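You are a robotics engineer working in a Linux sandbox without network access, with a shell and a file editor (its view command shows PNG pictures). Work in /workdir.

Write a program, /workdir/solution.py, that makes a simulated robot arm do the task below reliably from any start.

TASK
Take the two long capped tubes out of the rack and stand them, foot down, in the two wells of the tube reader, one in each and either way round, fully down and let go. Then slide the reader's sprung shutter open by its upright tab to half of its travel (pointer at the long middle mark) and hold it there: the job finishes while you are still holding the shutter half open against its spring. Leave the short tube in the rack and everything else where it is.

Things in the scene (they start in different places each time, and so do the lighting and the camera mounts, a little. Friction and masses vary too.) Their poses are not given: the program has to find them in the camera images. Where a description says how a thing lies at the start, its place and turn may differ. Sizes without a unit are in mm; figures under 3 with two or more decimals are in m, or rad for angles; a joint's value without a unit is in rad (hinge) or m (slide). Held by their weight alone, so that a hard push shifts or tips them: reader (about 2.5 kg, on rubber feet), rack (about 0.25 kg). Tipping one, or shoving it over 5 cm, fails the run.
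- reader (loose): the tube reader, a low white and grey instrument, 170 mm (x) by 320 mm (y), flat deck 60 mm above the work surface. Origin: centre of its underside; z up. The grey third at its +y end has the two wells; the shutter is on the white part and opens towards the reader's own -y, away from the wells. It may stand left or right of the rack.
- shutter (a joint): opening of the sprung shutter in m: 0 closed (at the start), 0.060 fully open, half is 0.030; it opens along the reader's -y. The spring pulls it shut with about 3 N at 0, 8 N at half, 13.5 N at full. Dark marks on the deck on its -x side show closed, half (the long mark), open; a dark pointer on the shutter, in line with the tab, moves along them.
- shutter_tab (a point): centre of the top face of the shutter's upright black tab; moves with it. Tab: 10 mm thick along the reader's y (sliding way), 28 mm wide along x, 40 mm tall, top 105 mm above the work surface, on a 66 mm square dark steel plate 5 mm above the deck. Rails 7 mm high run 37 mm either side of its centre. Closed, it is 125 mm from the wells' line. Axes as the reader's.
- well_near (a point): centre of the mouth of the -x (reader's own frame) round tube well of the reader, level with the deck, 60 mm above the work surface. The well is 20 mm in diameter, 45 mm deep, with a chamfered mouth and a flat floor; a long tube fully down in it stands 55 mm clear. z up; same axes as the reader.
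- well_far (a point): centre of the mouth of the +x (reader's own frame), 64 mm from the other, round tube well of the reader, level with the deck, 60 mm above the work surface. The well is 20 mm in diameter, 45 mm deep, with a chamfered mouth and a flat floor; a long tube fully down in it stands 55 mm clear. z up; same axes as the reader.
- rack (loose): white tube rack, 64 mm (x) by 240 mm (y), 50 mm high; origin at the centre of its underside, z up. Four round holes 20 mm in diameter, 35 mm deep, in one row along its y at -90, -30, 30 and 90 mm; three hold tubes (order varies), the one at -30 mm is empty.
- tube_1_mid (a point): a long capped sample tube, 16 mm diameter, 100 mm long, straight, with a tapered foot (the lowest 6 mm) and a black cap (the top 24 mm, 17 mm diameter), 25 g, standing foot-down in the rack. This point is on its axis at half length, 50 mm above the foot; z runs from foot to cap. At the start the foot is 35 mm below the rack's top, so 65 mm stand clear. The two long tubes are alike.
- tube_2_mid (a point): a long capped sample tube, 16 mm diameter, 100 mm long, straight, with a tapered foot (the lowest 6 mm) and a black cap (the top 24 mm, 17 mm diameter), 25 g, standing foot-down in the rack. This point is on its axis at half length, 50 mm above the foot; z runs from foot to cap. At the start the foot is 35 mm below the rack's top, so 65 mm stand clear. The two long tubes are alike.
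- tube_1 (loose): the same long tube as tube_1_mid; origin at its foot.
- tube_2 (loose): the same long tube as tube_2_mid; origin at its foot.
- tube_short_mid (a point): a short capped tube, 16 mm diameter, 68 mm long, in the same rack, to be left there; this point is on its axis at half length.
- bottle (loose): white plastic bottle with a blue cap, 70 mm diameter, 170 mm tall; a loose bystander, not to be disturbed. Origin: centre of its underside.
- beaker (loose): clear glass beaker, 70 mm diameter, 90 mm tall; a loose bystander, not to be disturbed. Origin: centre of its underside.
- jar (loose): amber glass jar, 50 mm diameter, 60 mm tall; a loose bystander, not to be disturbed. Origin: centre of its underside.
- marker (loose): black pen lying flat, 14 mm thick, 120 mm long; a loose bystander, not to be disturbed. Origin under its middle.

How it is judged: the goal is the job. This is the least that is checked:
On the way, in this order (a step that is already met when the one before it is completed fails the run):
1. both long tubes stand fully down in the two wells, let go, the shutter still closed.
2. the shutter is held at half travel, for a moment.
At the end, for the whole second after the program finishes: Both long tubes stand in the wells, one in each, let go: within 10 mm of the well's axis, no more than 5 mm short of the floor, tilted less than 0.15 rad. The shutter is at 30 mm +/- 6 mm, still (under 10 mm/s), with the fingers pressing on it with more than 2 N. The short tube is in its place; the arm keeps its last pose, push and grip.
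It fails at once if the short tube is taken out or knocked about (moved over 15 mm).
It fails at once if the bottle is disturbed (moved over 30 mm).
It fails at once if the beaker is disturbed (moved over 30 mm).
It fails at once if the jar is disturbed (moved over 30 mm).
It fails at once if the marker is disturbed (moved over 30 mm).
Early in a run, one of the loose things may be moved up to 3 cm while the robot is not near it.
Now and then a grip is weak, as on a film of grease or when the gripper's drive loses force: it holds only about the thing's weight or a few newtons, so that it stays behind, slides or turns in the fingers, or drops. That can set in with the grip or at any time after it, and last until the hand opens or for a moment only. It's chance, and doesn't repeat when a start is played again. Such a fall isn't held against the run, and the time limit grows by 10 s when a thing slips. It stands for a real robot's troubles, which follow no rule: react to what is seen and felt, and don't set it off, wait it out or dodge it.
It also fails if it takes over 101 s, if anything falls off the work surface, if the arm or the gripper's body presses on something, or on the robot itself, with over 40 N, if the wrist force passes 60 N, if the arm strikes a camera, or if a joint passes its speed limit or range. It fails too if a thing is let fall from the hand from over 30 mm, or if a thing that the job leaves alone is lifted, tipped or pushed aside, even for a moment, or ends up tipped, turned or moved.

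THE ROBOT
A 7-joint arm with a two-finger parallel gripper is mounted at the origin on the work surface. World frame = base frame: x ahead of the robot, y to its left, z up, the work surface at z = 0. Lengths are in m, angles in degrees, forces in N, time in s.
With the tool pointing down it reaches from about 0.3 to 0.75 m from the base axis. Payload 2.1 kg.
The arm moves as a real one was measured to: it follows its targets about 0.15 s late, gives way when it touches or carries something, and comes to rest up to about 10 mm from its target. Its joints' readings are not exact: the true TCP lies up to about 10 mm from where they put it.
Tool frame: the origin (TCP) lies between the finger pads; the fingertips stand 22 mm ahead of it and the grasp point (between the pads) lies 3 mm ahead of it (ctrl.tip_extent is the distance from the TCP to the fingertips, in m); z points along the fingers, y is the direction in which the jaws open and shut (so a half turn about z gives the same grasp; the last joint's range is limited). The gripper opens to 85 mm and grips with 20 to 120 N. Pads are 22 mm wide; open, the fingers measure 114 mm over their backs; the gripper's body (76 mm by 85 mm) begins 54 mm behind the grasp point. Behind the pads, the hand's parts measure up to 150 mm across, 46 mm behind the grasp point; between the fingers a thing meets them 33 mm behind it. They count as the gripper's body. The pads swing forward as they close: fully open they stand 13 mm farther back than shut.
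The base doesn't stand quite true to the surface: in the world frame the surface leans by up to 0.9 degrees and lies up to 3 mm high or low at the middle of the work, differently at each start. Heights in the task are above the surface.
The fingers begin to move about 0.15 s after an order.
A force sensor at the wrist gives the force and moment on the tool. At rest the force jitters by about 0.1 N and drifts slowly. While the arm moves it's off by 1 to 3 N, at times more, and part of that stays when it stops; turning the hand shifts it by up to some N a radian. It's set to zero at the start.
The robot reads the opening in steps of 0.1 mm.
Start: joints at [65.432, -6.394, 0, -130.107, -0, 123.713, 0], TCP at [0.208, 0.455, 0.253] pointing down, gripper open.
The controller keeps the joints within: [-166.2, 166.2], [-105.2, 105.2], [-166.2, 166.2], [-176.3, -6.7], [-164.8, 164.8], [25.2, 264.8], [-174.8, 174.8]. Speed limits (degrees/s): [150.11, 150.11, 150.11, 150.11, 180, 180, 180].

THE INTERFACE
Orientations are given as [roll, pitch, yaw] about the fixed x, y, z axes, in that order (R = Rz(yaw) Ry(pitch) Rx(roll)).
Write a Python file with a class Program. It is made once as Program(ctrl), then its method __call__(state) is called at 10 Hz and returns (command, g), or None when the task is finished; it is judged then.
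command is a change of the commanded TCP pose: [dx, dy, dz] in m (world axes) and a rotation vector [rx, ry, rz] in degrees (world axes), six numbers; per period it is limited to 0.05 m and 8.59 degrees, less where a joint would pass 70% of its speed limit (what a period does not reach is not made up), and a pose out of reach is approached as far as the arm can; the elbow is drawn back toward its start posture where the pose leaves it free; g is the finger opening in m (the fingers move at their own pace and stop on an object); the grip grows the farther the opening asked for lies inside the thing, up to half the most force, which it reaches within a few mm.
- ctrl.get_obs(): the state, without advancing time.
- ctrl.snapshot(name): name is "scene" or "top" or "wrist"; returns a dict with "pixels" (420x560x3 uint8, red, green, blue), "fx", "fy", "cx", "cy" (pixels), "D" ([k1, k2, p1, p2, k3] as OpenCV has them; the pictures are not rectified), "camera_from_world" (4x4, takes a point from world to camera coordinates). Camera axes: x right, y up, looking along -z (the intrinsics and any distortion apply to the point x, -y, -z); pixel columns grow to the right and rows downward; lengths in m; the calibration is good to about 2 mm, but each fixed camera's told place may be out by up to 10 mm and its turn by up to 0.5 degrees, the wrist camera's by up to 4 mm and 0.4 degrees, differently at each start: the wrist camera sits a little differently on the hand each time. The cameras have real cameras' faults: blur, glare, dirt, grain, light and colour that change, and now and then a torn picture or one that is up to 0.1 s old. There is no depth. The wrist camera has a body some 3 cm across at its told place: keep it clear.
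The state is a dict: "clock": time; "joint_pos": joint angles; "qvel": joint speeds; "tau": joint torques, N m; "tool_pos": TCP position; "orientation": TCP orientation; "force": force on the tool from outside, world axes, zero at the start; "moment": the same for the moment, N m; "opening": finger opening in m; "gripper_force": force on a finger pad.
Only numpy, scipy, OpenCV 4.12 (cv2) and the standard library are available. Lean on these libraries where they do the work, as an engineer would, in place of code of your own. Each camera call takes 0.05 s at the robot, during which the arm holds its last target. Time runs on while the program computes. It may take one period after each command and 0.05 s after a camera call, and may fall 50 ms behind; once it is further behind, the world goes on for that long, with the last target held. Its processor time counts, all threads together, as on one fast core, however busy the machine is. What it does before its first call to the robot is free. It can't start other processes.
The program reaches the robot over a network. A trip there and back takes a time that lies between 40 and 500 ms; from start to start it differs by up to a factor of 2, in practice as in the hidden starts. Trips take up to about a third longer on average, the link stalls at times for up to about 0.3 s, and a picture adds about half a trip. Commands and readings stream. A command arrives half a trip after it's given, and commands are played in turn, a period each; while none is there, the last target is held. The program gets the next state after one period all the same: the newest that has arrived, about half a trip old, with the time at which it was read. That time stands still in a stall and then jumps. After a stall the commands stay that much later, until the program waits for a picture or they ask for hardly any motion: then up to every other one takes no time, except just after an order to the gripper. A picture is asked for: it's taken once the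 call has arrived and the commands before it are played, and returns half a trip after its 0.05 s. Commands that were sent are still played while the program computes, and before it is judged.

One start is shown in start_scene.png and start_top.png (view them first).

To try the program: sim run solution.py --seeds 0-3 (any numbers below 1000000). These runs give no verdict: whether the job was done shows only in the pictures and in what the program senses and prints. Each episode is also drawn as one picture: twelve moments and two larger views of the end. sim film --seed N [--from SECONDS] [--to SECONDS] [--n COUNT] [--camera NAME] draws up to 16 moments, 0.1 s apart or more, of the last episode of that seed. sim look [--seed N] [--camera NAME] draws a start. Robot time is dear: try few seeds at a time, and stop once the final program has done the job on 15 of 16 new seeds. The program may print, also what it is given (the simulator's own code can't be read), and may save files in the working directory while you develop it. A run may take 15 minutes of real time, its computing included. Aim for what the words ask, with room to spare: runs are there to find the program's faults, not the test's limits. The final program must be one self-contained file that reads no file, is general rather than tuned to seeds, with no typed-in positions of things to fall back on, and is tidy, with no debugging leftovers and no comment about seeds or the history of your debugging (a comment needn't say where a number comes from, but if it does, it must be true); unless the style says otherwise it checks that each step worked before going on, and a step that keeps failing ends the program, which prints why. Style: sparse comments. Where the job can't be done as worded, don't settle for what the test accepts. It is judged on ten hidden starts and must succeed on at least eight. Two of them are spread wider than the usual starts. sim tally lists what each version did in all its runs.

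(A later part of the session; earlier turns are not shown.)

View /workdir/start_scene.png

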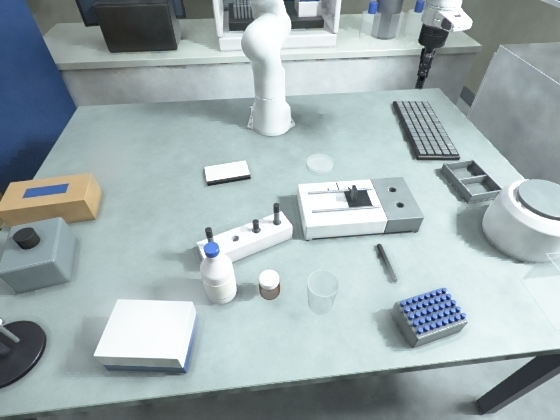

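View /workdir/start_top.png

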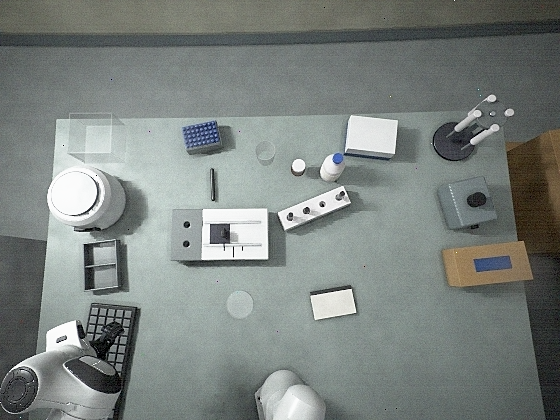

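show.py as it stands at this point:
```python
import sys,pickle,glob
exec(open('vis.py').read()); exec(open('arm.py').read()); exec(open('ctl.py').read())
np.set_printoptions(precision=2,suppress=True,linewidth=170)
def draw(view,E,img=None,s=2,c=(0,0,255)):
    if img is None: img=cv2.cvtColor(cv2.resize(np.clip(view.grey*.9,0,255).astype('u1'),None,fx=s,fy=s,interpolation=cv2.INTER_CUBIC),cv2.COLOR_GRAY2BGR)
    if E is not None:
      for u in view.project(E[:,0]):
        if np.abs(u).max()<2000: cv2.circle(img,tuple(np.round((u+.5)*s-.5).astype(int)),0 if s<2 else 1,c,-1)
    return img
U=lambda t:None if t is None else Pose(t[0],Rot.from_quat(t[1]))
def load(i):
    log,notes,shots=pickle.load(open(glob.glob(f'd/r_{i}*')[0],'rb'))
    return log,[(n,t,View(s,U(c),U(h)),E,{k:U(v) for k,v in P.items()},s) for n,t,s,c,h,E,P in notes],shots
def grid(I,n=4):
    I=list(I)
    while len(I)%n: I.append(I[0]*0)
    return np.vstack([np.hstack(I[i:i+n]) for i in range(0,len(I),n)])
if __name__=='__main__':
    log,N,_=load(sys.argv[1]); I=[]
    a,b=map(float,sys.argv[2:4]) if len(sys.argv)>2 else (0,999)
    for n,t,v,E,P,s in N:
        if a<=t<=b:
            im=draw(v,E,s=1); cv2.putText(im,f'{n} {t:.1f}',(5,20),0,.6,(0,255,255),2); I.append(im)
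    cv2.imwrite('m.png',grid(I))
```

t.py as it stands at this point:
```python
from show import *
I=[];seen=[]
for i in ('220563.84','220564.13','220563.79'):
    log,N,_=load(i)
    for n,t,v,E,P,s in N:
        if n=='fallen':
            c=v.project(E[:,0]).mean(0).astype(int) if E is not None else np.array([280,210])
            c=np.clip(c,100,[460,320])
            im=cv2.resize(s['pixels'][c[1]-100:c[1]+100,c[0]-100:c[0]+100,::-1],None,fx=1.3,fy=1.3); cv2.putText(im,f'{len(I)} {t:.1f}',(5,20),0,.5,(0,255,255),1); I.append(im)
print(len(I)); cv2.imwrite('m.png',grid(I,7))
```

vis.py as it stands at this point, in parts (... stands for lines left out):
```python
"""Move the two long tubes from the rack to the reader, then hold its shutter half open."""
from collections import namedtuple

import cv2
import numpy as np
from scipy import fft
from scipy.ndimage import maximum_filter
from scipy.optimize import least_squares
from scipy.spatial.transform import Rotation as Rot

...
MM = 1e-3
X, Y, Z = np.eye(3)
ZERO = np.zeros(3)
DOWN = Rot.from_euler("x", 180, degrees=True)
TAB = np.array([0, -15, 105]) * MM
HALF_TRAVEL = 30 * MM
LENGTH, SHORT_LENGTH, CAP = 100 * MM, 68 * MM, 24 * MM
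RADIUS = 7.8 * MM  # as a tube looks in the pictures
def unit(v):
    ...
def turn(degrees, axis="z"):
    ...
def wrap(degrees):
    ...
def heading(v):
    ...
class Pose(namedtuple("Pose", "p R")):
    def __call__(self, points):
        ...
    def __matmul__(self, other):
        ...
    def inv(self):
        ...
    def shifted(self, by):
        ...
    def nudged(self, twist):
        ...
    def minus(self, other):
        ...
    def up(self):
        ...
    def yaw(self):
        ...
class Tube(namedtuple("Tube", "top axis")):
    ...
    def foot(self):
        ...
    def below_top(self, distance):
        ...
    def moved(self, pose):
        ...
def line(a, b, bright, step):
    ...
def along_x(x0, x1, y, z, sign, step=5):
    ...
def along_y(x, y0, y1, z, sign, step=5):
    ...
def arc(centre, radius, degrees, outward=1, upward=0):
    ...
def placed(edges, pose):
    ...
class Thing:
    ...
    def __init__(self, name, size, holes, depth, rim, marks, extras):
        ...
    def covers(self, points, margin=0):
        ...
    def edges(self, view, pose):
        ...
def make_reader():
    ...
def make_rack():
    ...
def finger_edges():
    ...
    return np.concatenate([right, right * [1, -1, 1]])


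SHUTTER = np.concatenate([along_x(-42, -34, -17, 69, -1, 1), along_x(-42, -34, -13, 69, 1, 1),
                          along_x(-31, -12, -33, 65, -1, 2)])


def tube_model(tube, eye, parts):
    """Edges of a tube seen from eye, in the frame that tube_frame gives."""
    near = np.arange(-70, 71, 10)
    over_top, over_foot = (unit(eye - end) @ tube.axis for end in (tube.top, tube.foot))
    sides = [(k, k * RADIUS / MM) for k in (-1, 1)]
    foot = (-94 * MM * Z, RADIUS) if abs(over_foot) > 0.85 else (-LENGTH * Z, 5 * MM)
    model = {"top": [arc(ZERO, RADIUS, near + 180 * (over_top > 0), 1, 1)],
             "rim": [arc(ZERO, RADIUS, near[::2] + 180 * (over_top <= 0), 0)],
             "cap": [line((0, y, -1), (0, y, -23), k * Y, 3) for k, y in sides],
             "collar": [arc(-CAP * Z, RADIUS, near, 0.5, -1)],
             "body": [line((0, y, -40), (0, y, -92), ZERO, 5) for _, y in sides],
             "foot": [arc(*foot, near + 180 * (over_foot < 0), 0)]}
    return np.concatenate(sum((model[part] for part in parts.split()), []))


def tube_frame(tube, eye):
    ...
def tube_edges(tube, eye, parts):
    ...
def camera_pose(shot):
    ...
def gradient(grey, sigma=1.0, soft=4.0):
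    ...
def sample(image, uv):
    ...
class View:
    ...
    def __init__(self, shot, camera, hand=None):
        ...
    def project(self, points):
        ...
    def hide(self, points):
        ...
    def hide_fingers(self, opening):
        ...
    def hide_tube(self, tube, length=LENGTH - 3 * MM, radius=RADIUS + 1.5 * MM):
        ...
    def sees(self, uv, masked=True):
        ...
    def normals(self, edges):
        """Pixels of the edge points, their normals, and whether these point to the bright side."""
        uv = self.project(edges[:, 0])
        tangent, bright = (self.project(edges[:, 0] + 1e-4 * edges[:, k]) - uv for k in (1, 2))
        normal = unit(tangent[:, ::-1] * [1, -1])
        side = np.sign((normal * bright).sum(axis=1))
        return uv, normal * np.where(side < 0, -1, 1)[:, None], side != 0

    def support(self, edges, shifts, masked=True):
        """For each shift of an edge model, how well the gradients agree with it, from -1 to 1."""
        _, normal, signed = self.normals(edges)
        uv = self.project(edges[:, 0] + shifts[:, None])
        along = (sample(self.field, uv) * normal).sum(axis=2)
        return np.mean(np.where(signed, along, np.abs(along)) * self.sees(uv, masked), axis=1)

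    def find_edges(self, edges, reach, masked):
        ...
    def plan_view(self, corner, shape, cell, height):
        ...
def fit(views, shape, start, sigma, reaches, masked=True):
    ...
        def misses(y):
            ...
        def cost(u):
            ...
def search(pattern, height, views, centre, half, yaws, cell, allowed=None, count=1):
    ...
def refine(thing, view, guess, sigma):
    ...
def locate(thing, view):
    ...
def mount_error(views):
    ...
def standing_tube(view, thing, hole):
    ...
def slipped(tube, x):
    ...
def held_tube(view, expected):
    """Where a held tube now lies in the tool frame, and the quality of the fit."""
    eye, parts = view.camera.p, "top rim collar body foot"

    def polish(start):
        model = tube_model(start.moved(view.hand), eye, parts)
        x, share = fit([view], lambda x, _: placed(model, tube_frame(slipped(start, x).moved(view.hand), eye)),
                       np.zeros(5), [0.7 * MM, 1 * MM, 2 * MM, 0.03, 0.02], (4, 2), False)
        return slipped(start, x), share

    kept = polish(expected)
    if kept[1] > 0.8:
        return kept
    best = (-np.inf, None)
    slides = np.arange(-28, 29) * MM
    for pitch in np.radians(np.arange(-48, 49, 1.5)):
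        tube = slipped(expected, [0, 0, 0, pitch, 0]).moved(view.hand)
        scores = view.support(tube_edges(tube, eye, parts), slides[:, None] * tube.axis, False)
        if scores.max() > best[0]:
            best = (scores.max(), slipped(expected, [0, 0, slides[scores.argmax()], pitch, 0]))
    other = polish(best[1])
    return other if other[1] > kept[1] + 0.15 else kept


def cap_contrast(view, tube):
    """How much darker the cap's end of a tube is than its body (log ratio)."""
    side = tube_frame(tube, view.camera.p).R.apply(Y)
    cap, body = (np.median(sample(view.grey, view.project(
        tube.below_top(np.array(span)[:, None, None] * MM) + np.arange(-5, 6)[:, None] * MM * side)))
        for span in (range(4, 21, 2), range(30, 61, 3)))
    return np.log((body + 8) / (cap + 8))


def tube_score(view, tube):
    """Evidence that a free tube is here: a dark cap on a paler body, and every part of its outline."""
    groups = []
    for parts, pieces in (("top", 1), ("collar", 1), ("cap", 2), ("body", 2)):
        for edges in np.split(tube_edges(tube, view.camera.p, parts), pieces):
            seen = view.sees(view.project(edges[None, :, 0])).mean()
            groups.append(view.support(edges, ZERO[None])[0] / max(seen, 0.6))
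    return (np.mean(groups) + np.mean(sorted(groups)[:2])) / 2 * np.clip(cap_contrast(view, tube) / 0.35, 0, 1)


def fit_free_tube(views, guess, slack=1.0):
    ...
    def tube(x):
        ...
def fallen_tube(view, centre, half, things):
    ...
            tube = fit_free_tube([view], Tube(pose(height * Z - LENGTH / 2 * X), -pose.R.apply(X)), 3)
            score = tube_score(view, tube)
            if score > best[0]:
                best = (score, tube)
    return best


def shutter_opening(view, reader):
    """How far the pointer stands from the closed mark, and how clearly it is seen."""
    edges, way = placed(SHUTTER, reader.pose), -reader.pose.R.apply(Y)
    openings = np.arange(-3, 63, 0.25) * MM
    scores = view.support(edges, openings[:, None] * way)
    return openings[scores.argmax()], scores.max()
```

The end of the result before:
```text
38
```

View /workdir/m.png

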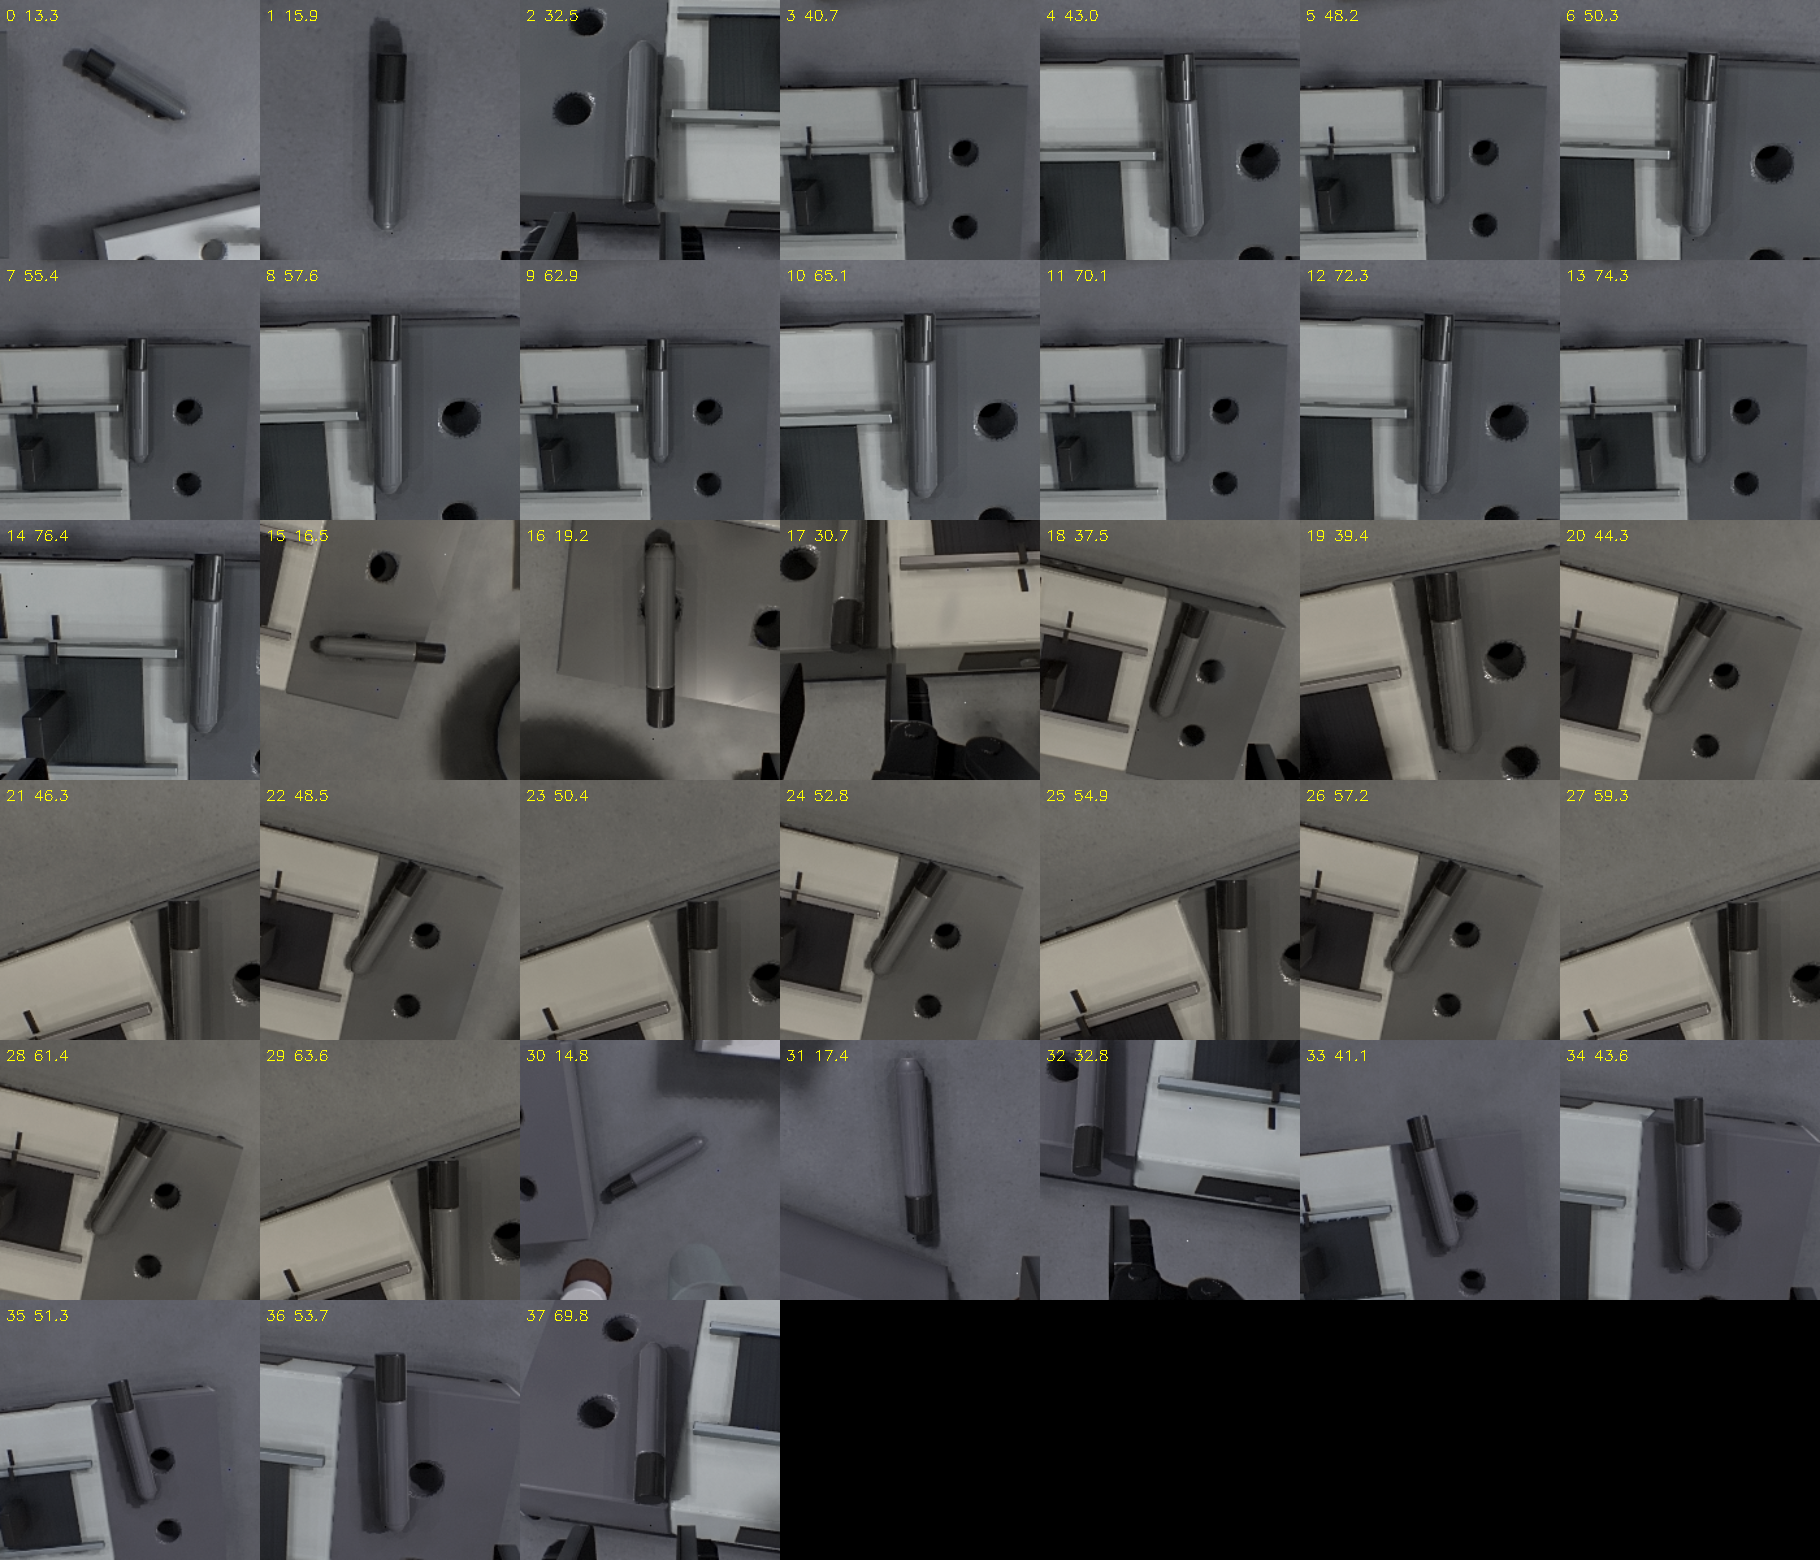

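```bash
cd /workdir && python3 - <<'E'
s=open('vis.py').read()
a=s.index('def tube_score'); b=s.index('def shutter_opening')
new='''def lying_tube(view, guess):
    """The best level placement of a tube close to a guess: a score, and the tube."""
    span = np.arange(-6, 6.1) * MM
    shifts = np.array([(x, y, 0) for x in span for y in span])
    best = (-np.inf, None)
    for yaw in np.arange(-10, 11, 2):
        axis = turn(yaw).apply(guess.axis)
        tube = Tube(guess.below_top(CAP) + CAP * axis, axis)
        frame = tube_frame(tube, view.camera.p)
        scores = sum(weight * view.support(placed(tube_model(tube, view.camera.p, parts), frame), shifts)
                     for parts, weight in LYING_PARTS.items())
        if scores.max() > best[0]:
            best = (scores.max(), Tube(tube.top + shifts[scores.argmax()], axis))
    return best[0] * np.clip(cap_contrast(view, best[1]) / 0.35, 0, 1), best[1]


def fallen_tube(view, centre, half, things, yaws):
    """Look for a tube lying on the surface or on top of a thing: a score, and the tube."""
    outline = np.concatenate([along_x(-48, -28, 8, 0, 1, 2), along_x(-48, -28, -8, 0, -1, 2),
                              along_y(-50, -6, 6, 0, -1, 1), along_y(-26, -6, 6, 0, 1, 0.4),
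                              along_x(-22, 42, 6, 0, -1, 3), along_x(-22, 42, -6, 0, 1, 3)])
    levels = [(things[0].pose.p[2] + RADIUS, lambda xy: ~np.any([thing.covers(xy) for thing in things], axis=0))]
    levels += [(thing.pose.p[2] + thing.height + RADIUS, lambda xy, thing=thing: thing.covers(xy, 10 * MM))
               for thing in things]
    guesses = [(score, Tube(pose(height * Z - LENGTH / 2 * X), -pose.R.apply(X))) for height, allowed in levels
               for score, pose in search(outline, height, [view], centre, (half, half), yaws + 180, 2 * MM,
                                         allowed, count=4)]
    guesses.sort(key=lambda guess: -guess[0])
    return max((lying_tube(view, tube) for _, tube in guesses[:5]), key=lambda found: found[0])


'''
s=s[:a]+new+s[b:]
s=s.replace('''             "foot": [arc(''','''             "shading": [line((0, 6 * k, -27), (0, 6 * k, -92), -k * Y, 5) for k, _ in sides],
             "taper": [line((0, y, -94), (0, 4 * k, -100), ZERO, 1.5) for k, y in sides],
             "foot": [arc(''')
s=s.replace('''

def tube_model(''','''
LYING_PARTS = {"top": 0.15, "cap": 0.2, "collar": 0.2, "body": 0.15, "shading": 0.2, "taper foot": 0.1}


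def tube_model(''')
open('vis.py','w').write(s)
E
cat > t.py <<'E'
from show import *
import time
I=[]
for i in ('220563.84','220564.13','220563.79'):
    log,N,_=load(i)
    for n,t,v,E,P,s in N:
        if n=='fallen':
            st=min(log,key=lambda l:abs(l[0]['clock']-t))[0]
            v.hide_fingers(st['opening'])
            rack,reader=make_rack(),make_reader(); rack.pose=P['rack'];reader.pose=P['reader']
            p,sh=locate(reader,v)
            if sh>.5: reader.pose=p
            for h in rack.holes: v.hide_tube(Tube(rack.pose(h+.033*Z),Z),.033,.013)
            far=v.hand.p[2]>.28
            c=v.hand.p-.02*X if far else v.hand([-.015,0,.12])
            t0=time.process_time()
            sc,tube=fallen_tube(v,c[:2],.2 if far else .06,(rack,reader),np.arange(0,360,6))
            dt=time.process_time()-t0
            E=tube_edges(tube,v.camera.p,'top cap collar body taper foot')
            c=np.clip(v.project(E[:,0]).mean(0).astype(int),90,[470,330])*2
            im=cv2.resize(draw(v,E)[c[1]-180:c[1]+180,c[0]-180:c[0]+180],(280,280),interpolation=cv2.INTER_AREA)
            cv2.putText(im,f'{len(I)} {sc:.2f} {sh:.2f} {dt:.1f}s',(5,20),0,.5,(0,255,255),1); I.append(im)
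            v.hide_tube(tube,.1,.012)
            print(len(I)-1,round(sc,2),'next',round(fallen_tube(v,(v.hand.p-.02*X)[:2],.2,(rack,reader),np.arange(0,360,6))[0],2),reader.pose.inv()(tube.top)*1e3)
cv2.imwrite('m.png',grid(I,7))
E
python3 t.py
```

View /workdir/m.png

```text
0 0.72 next 0.51 [-74.52 225.94   4.92]
1 0.72 next 0.34 [-59.29 239.08   8.44]
2 0.63 next 0.48 [-90.51  66.42  68.22]
3 0.78 next 0.51 [-91.61  66.53  68.2 ]
4 0.75 next 0.4 [-91.31  65.75  67.97]
5 0.71 next 0.49 [-91.71  70.48  68.25]
6 0.7 next 0.44 [-91.53  69.78  67.88]
7 0.75 next 0.5 [-91.79  70.2   68.23]
8 0.75 next 0.4 [-91.5   69.49  67.97]
9 0.75 next 0.51 [-92.49  70.62  68.29]
10 0.71 next 0.39 [-91.94  69.82  67.93]
11 0.76 next 0.49 [-92.57  70.47  68.26]
12 0.72 next 0.39 [-91.76  69.96  68.04]
13 0.76 next 0.55 [-92.16  70.04  68.24]
14 0.7 next 0.46 [-92.1   69.46  67.99]
15 0.86 next 0.56 [ 20.87 175.99  68.1 ]
16 0.85 next 0.42 [ 20.18 175.07  67.44]
17 0.67 next 0.39 [-85.54  83.9   67.54]
18 0.77 next 0.52 [-84.78  87.19  67.1 ]
19 0.75 next 0.5 [-84.31  86.24  67.75]
20 0.78 next 0.52 [-85.01  91.35  67.07]
21 0.72 next 0.46 [-84.63  91.14  67.66]
22 0.78 next 0.52 [-85.    91.36  67.03]
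23 0.7 next 0.47 [-85.67  91.62  67.67]
24 0.79 next 0.51 [-85.75  90.87  66.99]
25 0.71 next 0.44 [-84.58  90.57  67.66]
26 0.78 next 0.49 [-85.56  91.09  66.97]
27 0.7 next 0.45 [-84.99  91.42  67.65]
28 0.77 next 0.5 [-84.61  91.01  66.98]
29 0.68 next 0.46 [-84.41  90.97  67.71]
30 0.63 next 0.52 [ 58.97 181.66   8.52]
31 0.67 next 0.37 [ 87.05 166.55   8.18]
32 0.72 next 0.4 [-99.9   83.58  68.04]
33 0.87 next 0.56 [-101.37   83.38   67.09]
34 0.81 next 0.47 [-100.53   83.18   67.75]
35 0.88 next 0.56 [-102.17   83.21   67.2 ]
36 0.76 next 0.44 [-100.46   82.33   67.79]
37 0.68 next 0.48 [-84.19  68.65  67.86]
```

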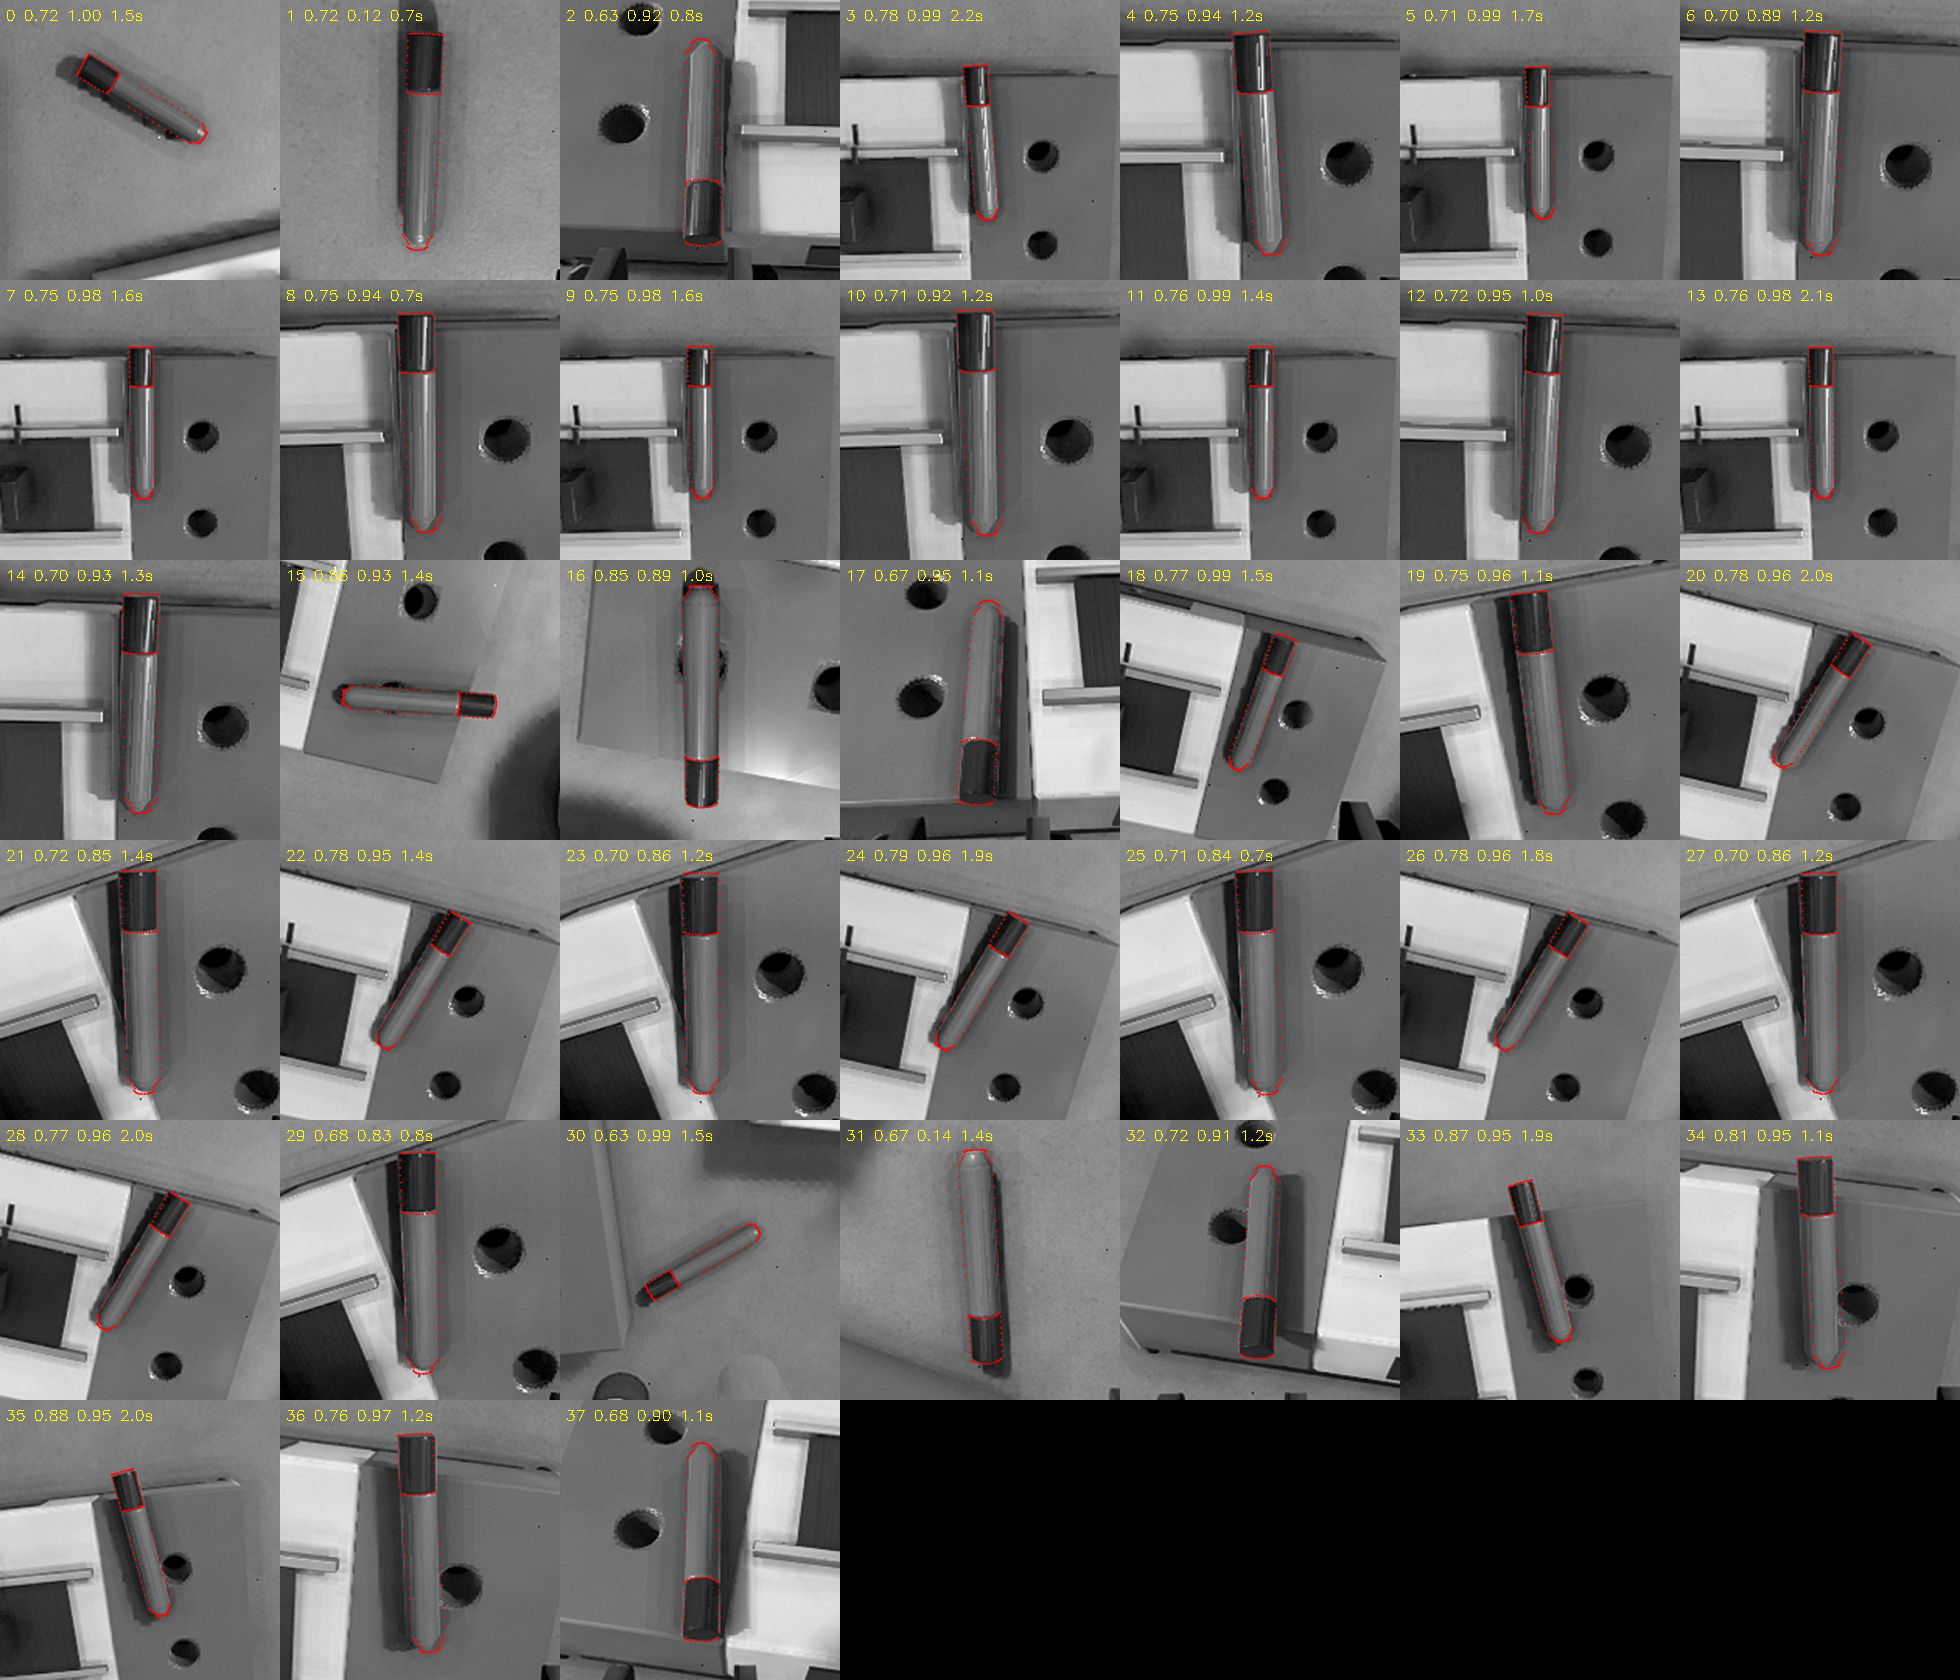

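```bash
cd /workdir && cat > t.py <<'E'
from show import *
I=[]
for i in ('220564.04','220563.79','219667.55','219667.57','219667.68','219667.85'):
    log,N,_=load(i)
    for n,t,v,E,P,s in N:
        if n=='held':
            st=min(log,key=lambda l:abs(l[0]['clock']-t))[0]
            im=cv2.resize(draw(v,E)[200:760,330:890],(280,280),interpolation=cv2.INTER_AREA) if i[:3]=='219' else draw(v,E)[200:760,330:890]
            cv2.putText(im,f'{i} {t:.1f} {st["opening"]*1e3:.1f}',(5,20),0,.5,(0,255,255),1)
            if i[:3]=='220': I.append(im)
cv2.imwrite('m.png',grid(I,4))
E
python3 t.py
```

View /workdir/m.png

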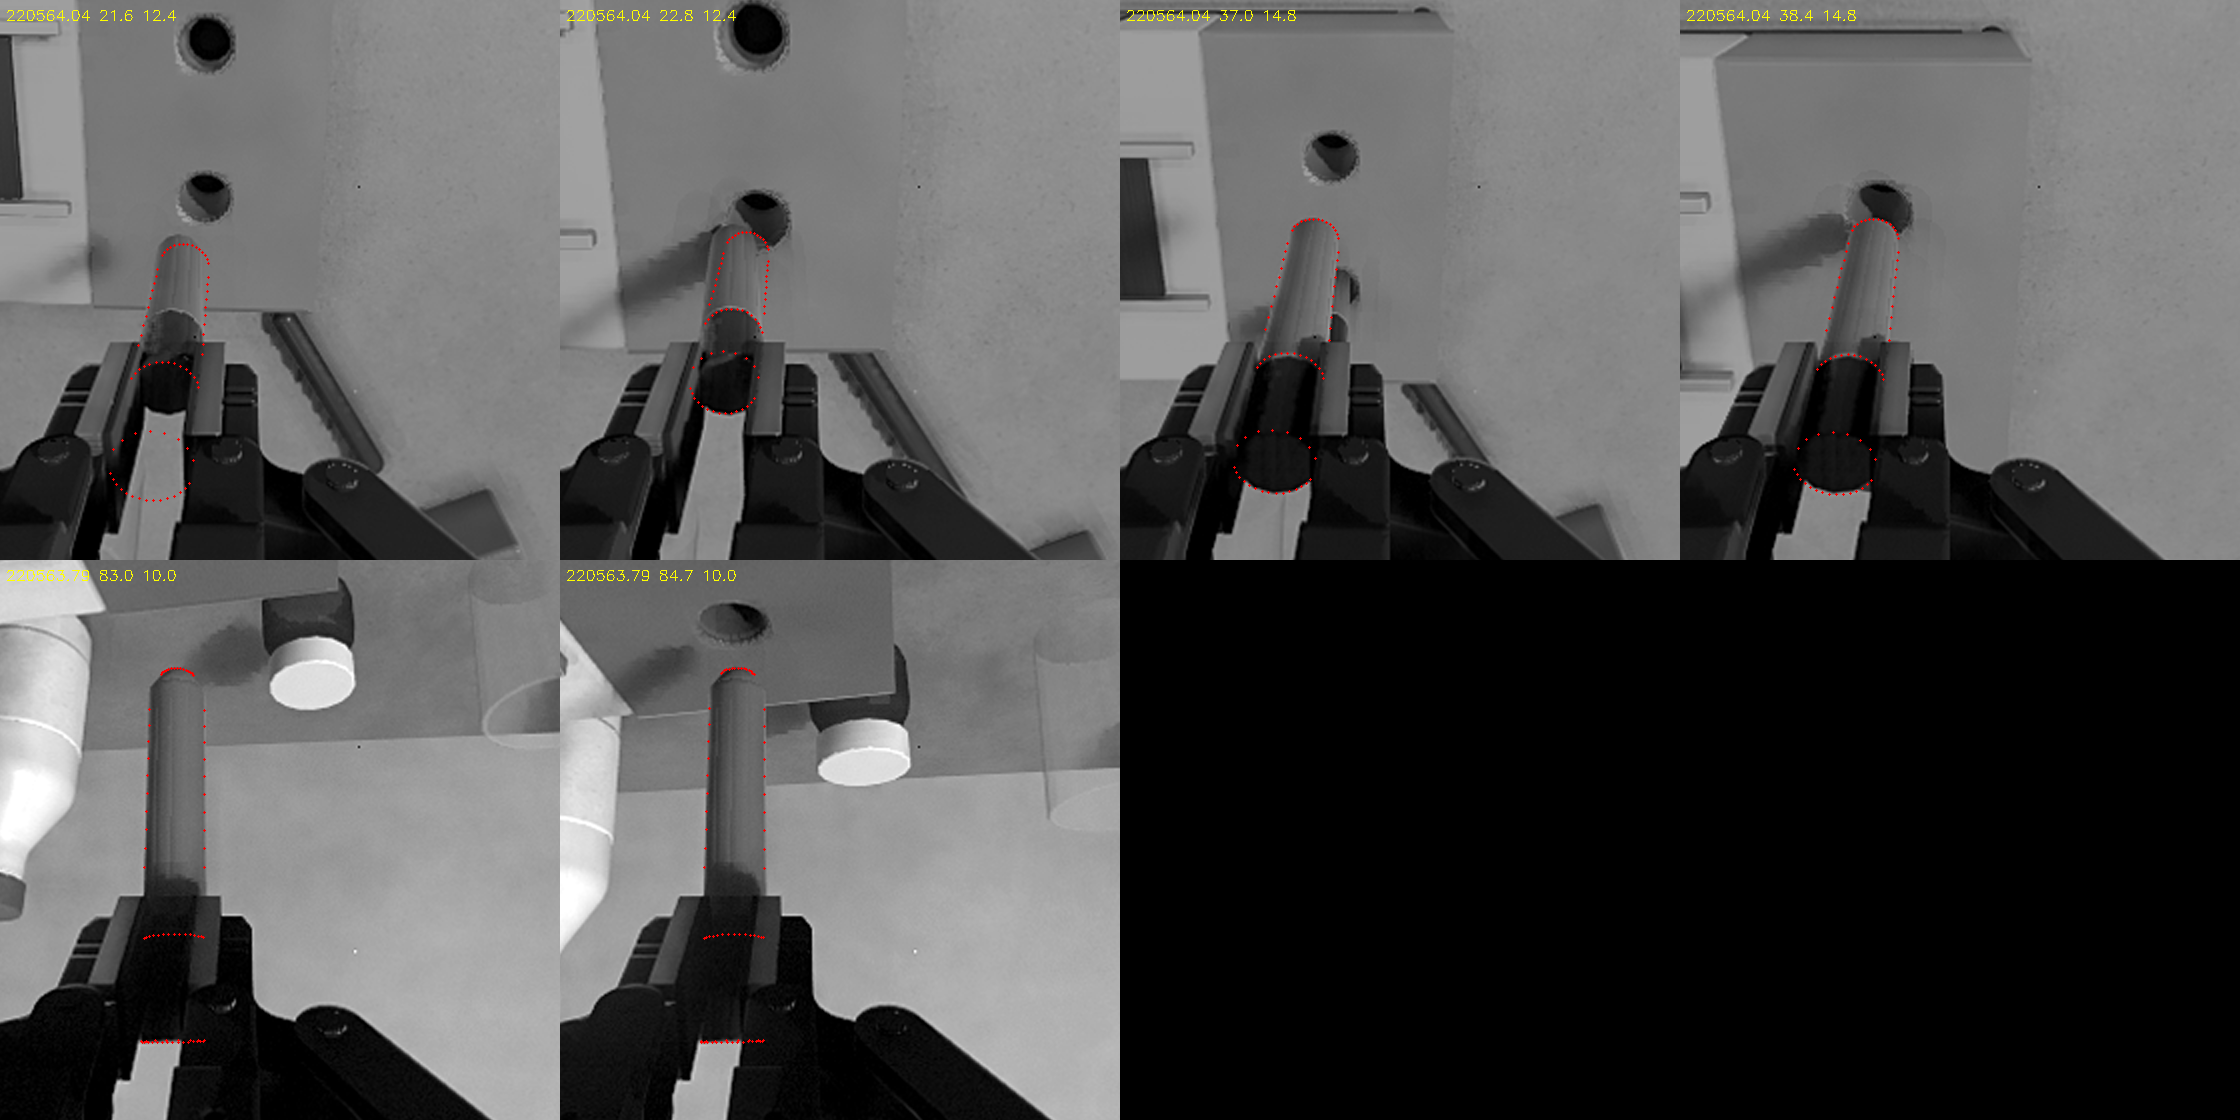

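```bash
cd /workdir && python3 - <<'E'
s=open('vis.py').read()
a=s.index('    best = (-np.inf, None)\n    slides'); b=s.index('def cap_contrast')
s=s[:a]+'''    steps = np.array([(x, 0, z) for x in range(-8, 9, 2) for z in range(-34, 28)]) * MM
    best = (-np.inf, None)
    for pitch in np.radians(np.arange(-48, 49, 2)):
        tube = slipped(centred, [0, 0, 0, pitch, 0])
        shifts = steps @ [np.cross(Y, tube.axis), Y, tube.axis]
        scores = view.support(tube_edges(tube.moved(view.hand), eye, parts), view.hand.R.apply(shifts), False)
        if scores.max() > best[0]:
            best = (scores.max(), Tube(tube.top + shifts[scores.argmax()], tube.axis))
    starts = [slipped(best[1], [0, 0, 0, 0, roll]) for roll in (0, -0.05, 0.05)]
    other = max(map(polish, starts), key=lambda found: found[1])
    return other if other[1] > kept[1] + 0.1 else kept


'''+s[b:]
s=s.replace('slipped(centred,','slipped(expected,')
a=s.index('def lying_tube'); b=s.index('def fallen_tube')
s=s[:a]+'''def lying_tube(view, guess):
    """The best level placement of a tube close to a guess: a score, and the tube."""
    span = np.arange(-6, 6.1) * MM
    shifts = np.array([(x, y, 0) for x in span for y in span])
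    groups = [tube_edges(guess, view.camera.p, parts) for parts in LYING_PARTS]
    weights = np.concatenate([np.full(len(group), weight / len(group))
                              for group, weight in zip(groups, LYING_PARTS.values())])
    edges, collar = np.concatenate(groups), guess.below_top(CAP)
    best = (-np.inf, None)
    for yaw in np.arange(-10, 11, 2):
        swing = Pose(collar - turn(yaw).apply(collar), turn(yaw))
        scores = view.support(placed(edges, swing), shifts, weights=weights)
        if scores.max() > best[0]:
            best = (scores.max(), guess.moved(swing.shifted(shifts[scores.argmax()])))
    return best[0] * np.clip(cap_contrast(view, best[1]) / 0.35, 0, 1), best[1]


'''+s[b:]
s=s.replace("def support(self, edges, shifts, masked=True):","def support(self, edges, shifts, masked=True, weights=None):")
s=s.replace("return np.mean(np.where(signed, along, np.abs(along)) * self.sees(uv, masked), axis=1)","return np.average(np.where(signed, along, np.abs(along)) * self.sees(uv, masked), 1, weights)")
s=s.replace("guesses[:5]","guesses[:6]")
open('vis.py','w').write(s)
E
cp t.py t_old.py
cat > t.py <<'E'
from show import *
import time
I=[]
for i in ('220564.04','219667.55'):
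    log,N,_=load(i)
    for n,t,v,E,P,s in N:
        if n=='held':
          for ex in (Tube(np.array([0,0,-.007]),-Z),Tube(np.array([0.003,0,-.02]),unit(-Z+.4*X))):
            t0=time.process_time()
            h,sh=held_tube(v,ex); print(h.top*1e3,h.foot*1e3,sh,time.process_time()-t0)
          im=draw(v,tube_edges(h.moved(v.hand),v.camera.p,'top rim collar body foot'))[200:760,330:890]
          I.append(im)
cv2.imwrite('m.png',grid(I[:4],4))
E
python3 t.py
```

View /workdir/m.png

```text
[-0.54 -0.03 19.91] [ 45.2    6.1  108.63] 0.6712328767123288 0.910884416
[-13.79  -0.62 -15.23] [28.53  6.82 75.06] 0.4931506849315068 0.9666139990000002
[ 3.69  1.06 22.64] [ -6.28   6.11 122.01] 0.6301369863013698 0.9761111420000006
[-3.6  -0.77  5.31] [-14.5    4.91 104.56] 0.5205479452054794 0.8749913650000005
[ 4.91  0.35 -2.89] [-9.36 -1.41 96.07] 0.863013698630137 0.8741010400000002
[ 5.36  0.41 -2.33] [-9.21 -1.39 96.59] 0.8493150684931506 0.8317982340000007
[ 4.7   0.53 -3.14] [-9.42 -1.36 95.84] 0.8767123287671232 0.740983463000001
[ 3.89  0.41 -4.17] [-9.69 -1.36 94.89] 0.8767123287671232 0.8124130460000014
[ 0.56  0.09 -9.2 ] [-1.28 -0.08 90.79] 0.8493150684931506 0.08021783400000082
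[ 0.6   0.27 -9.3 ] [-1.44 -0.08 90.68] 0.8767123287671232 0.9424020859999995
[ 0.49  0.05 -9.23] [-1.46  0.1  90.75] 0.8904109589041096 0.0871576540000003
[ 0.48  0.24 -9.38] [-1.61  0.03 90.59] 0.8904109589041096 0.895036704999999
[ 0.58 -0.14 -9.54] [-0.91  0.21 90.44] 0.8356164383561644 0.12664543600000044
[ 1.91  0.36 -8.12] [-0.58  0.24 91.85] 0.9315068493150684 0.9110057779999998
[ 0.41  0.05 -9.91] [-1.06  0.29 90.08] 0.9178082191780822 0.9247299399999989
[ -0.83  -0.15 -11.33] [-1.48  0.2  88.66] 0.863013698630137 0.9396165819999993
```

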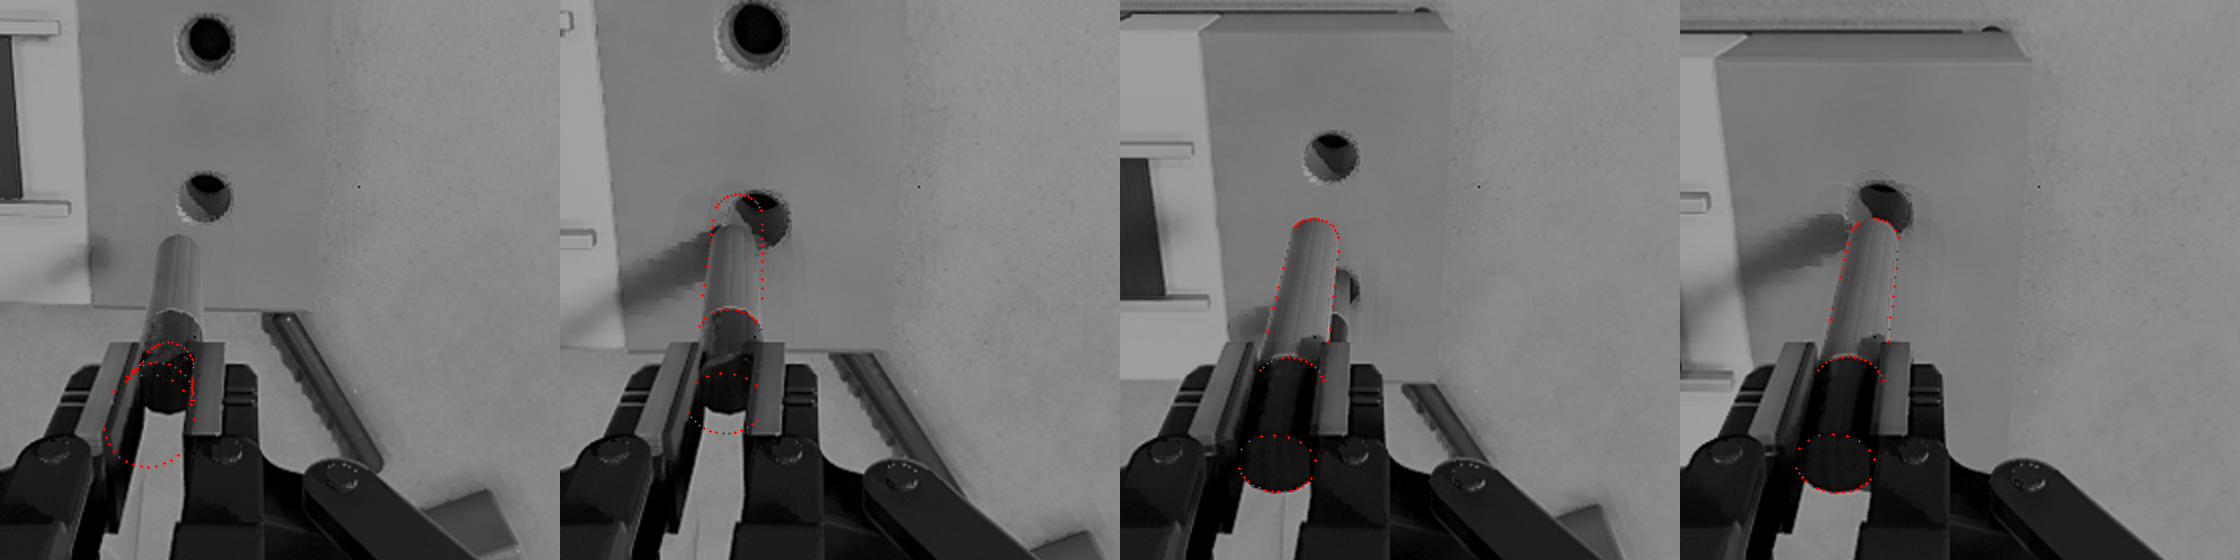

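```bash
cd /workdir && python3 - <<'E'
s=open('vis.py').read()
a=s.index('    steps = np.array([(x, 0, z)'); b=s.index('def cap_contrast')
s=s[:a]+'''    steps = np.array([(x, 0, z) for x in range(-6, 7, 2) for z in np.arange(-34, 28, 1.25)]) * MM
    best = (-np.inf, None)
    for pitch, roll in product(np.radians(np.arange(-45, 46, 2.5)), (0, -0.05, 0.05)):
        tube = slipped(expected, [0, 0, 0, pitch, roll])
        shifts = steps @ [np.cross(Y, tube.axis), Y, tube.axis]
        seen = tube.moved(view.hand)
        scores = view.support(tube_edges(seen, eye, parts), view.hand.R.apply(shifts), False)
        # Seen nearly end on, a tube would match any round edge.
        scores *= min(1, np.linalg.norm(np.cross(seen.axis, unit(eye - seen.foot))) / 0.25)
        if scores.max() > best[0]:
            best = (scores.max(), Tube(tube.top + shifts[scores.argmax()], tube.axis))
    other = polish(best[1])
    return other if other[1] > kept[1] + 0.1 else kept


'''+s[b:]
s=s.replace("from collections import namedtuple\n","from collections import namedtuple\nfrom itertools import product\n")
s=s.replace("if kept[1] > 0.8:","if kept[1] > 0.75:")
open('vis.py','w').write(s)
E
sed -i 's/Tube(np.array(\[0.003,0,-.02\]),unit(-Z+.4\*X))/Tube(np.array([0.003,0,-.007]),unit(-Z+.3*X))/' t.py; python3 t.py
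```

View /workdir/m.png

```text
[ 2.47  0.64 22.79] [  7.12   7.04 122.48] 0.9178082191780822 1.2326934870000001
[ 0.6   0.45 20.  ] [  6.26   6.78 119.63] 0.8767123287671232 1.1992286840000004
[-1.09  0.36 16.98] [  1.     8.14 116.66] 0.8356164383561644 1.156023984
[-1.56  0.37 16.52] [  2.92   7.41 116.17] 0.863013698630137 1.126133341
[ 4.86  0.39 -2.93] [-9.35 -1.43 96.04] 0.863013698630137 1.2523443720000005
[ 5.95  0.45 -1.61] [-9.08 -1.35 97.24] 0.863013698630137 1.229645283
[ 3.48  0.21 -4.71] [-9.84 -1.17 94.39] 0.8767123287671232 1.1513855849999999
[ 4.46  0.41 -3.46] [-9.69 -0.86 95.53] 0.8767123287671232 1.2122615409999984
[ 0.56  0.09 -9.2 ] [-1.28 -0.08 90.79] 0.8493150684931506 0.07356173900000051
[ 1.47  0.4  -8.22] [-1.11 -0.06 91.75] 0.8767123287671232 1.1802717320000014
[ 0.49  0.05 -9.23] [-1.46  0.1  90.75] 0.8904109589041096 0.09661129300000049
[ 0.06  0.18 -9.9 ] [-1.76 -0.   90.08] 0.8904109589041096 1.111523114999999
[ 0.58 -0.14 -9.54] [-0.91  0.21 90.44] 0.8356164383561644 0.08646543399999906
[ 1.54  0.25 -8.59] [-0.72  0.22 91.39] 0.9315068493150684 1.0130352029999994
[  0.32   0.08 -10.01] [-1.09  0.27 89.98] 0.9178082191780822 1.091460726000001
[ 1.55  0.31 -8.53] [-0.69  0.37 91.44] 0.8767123287671232 1.1298323289999992
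```

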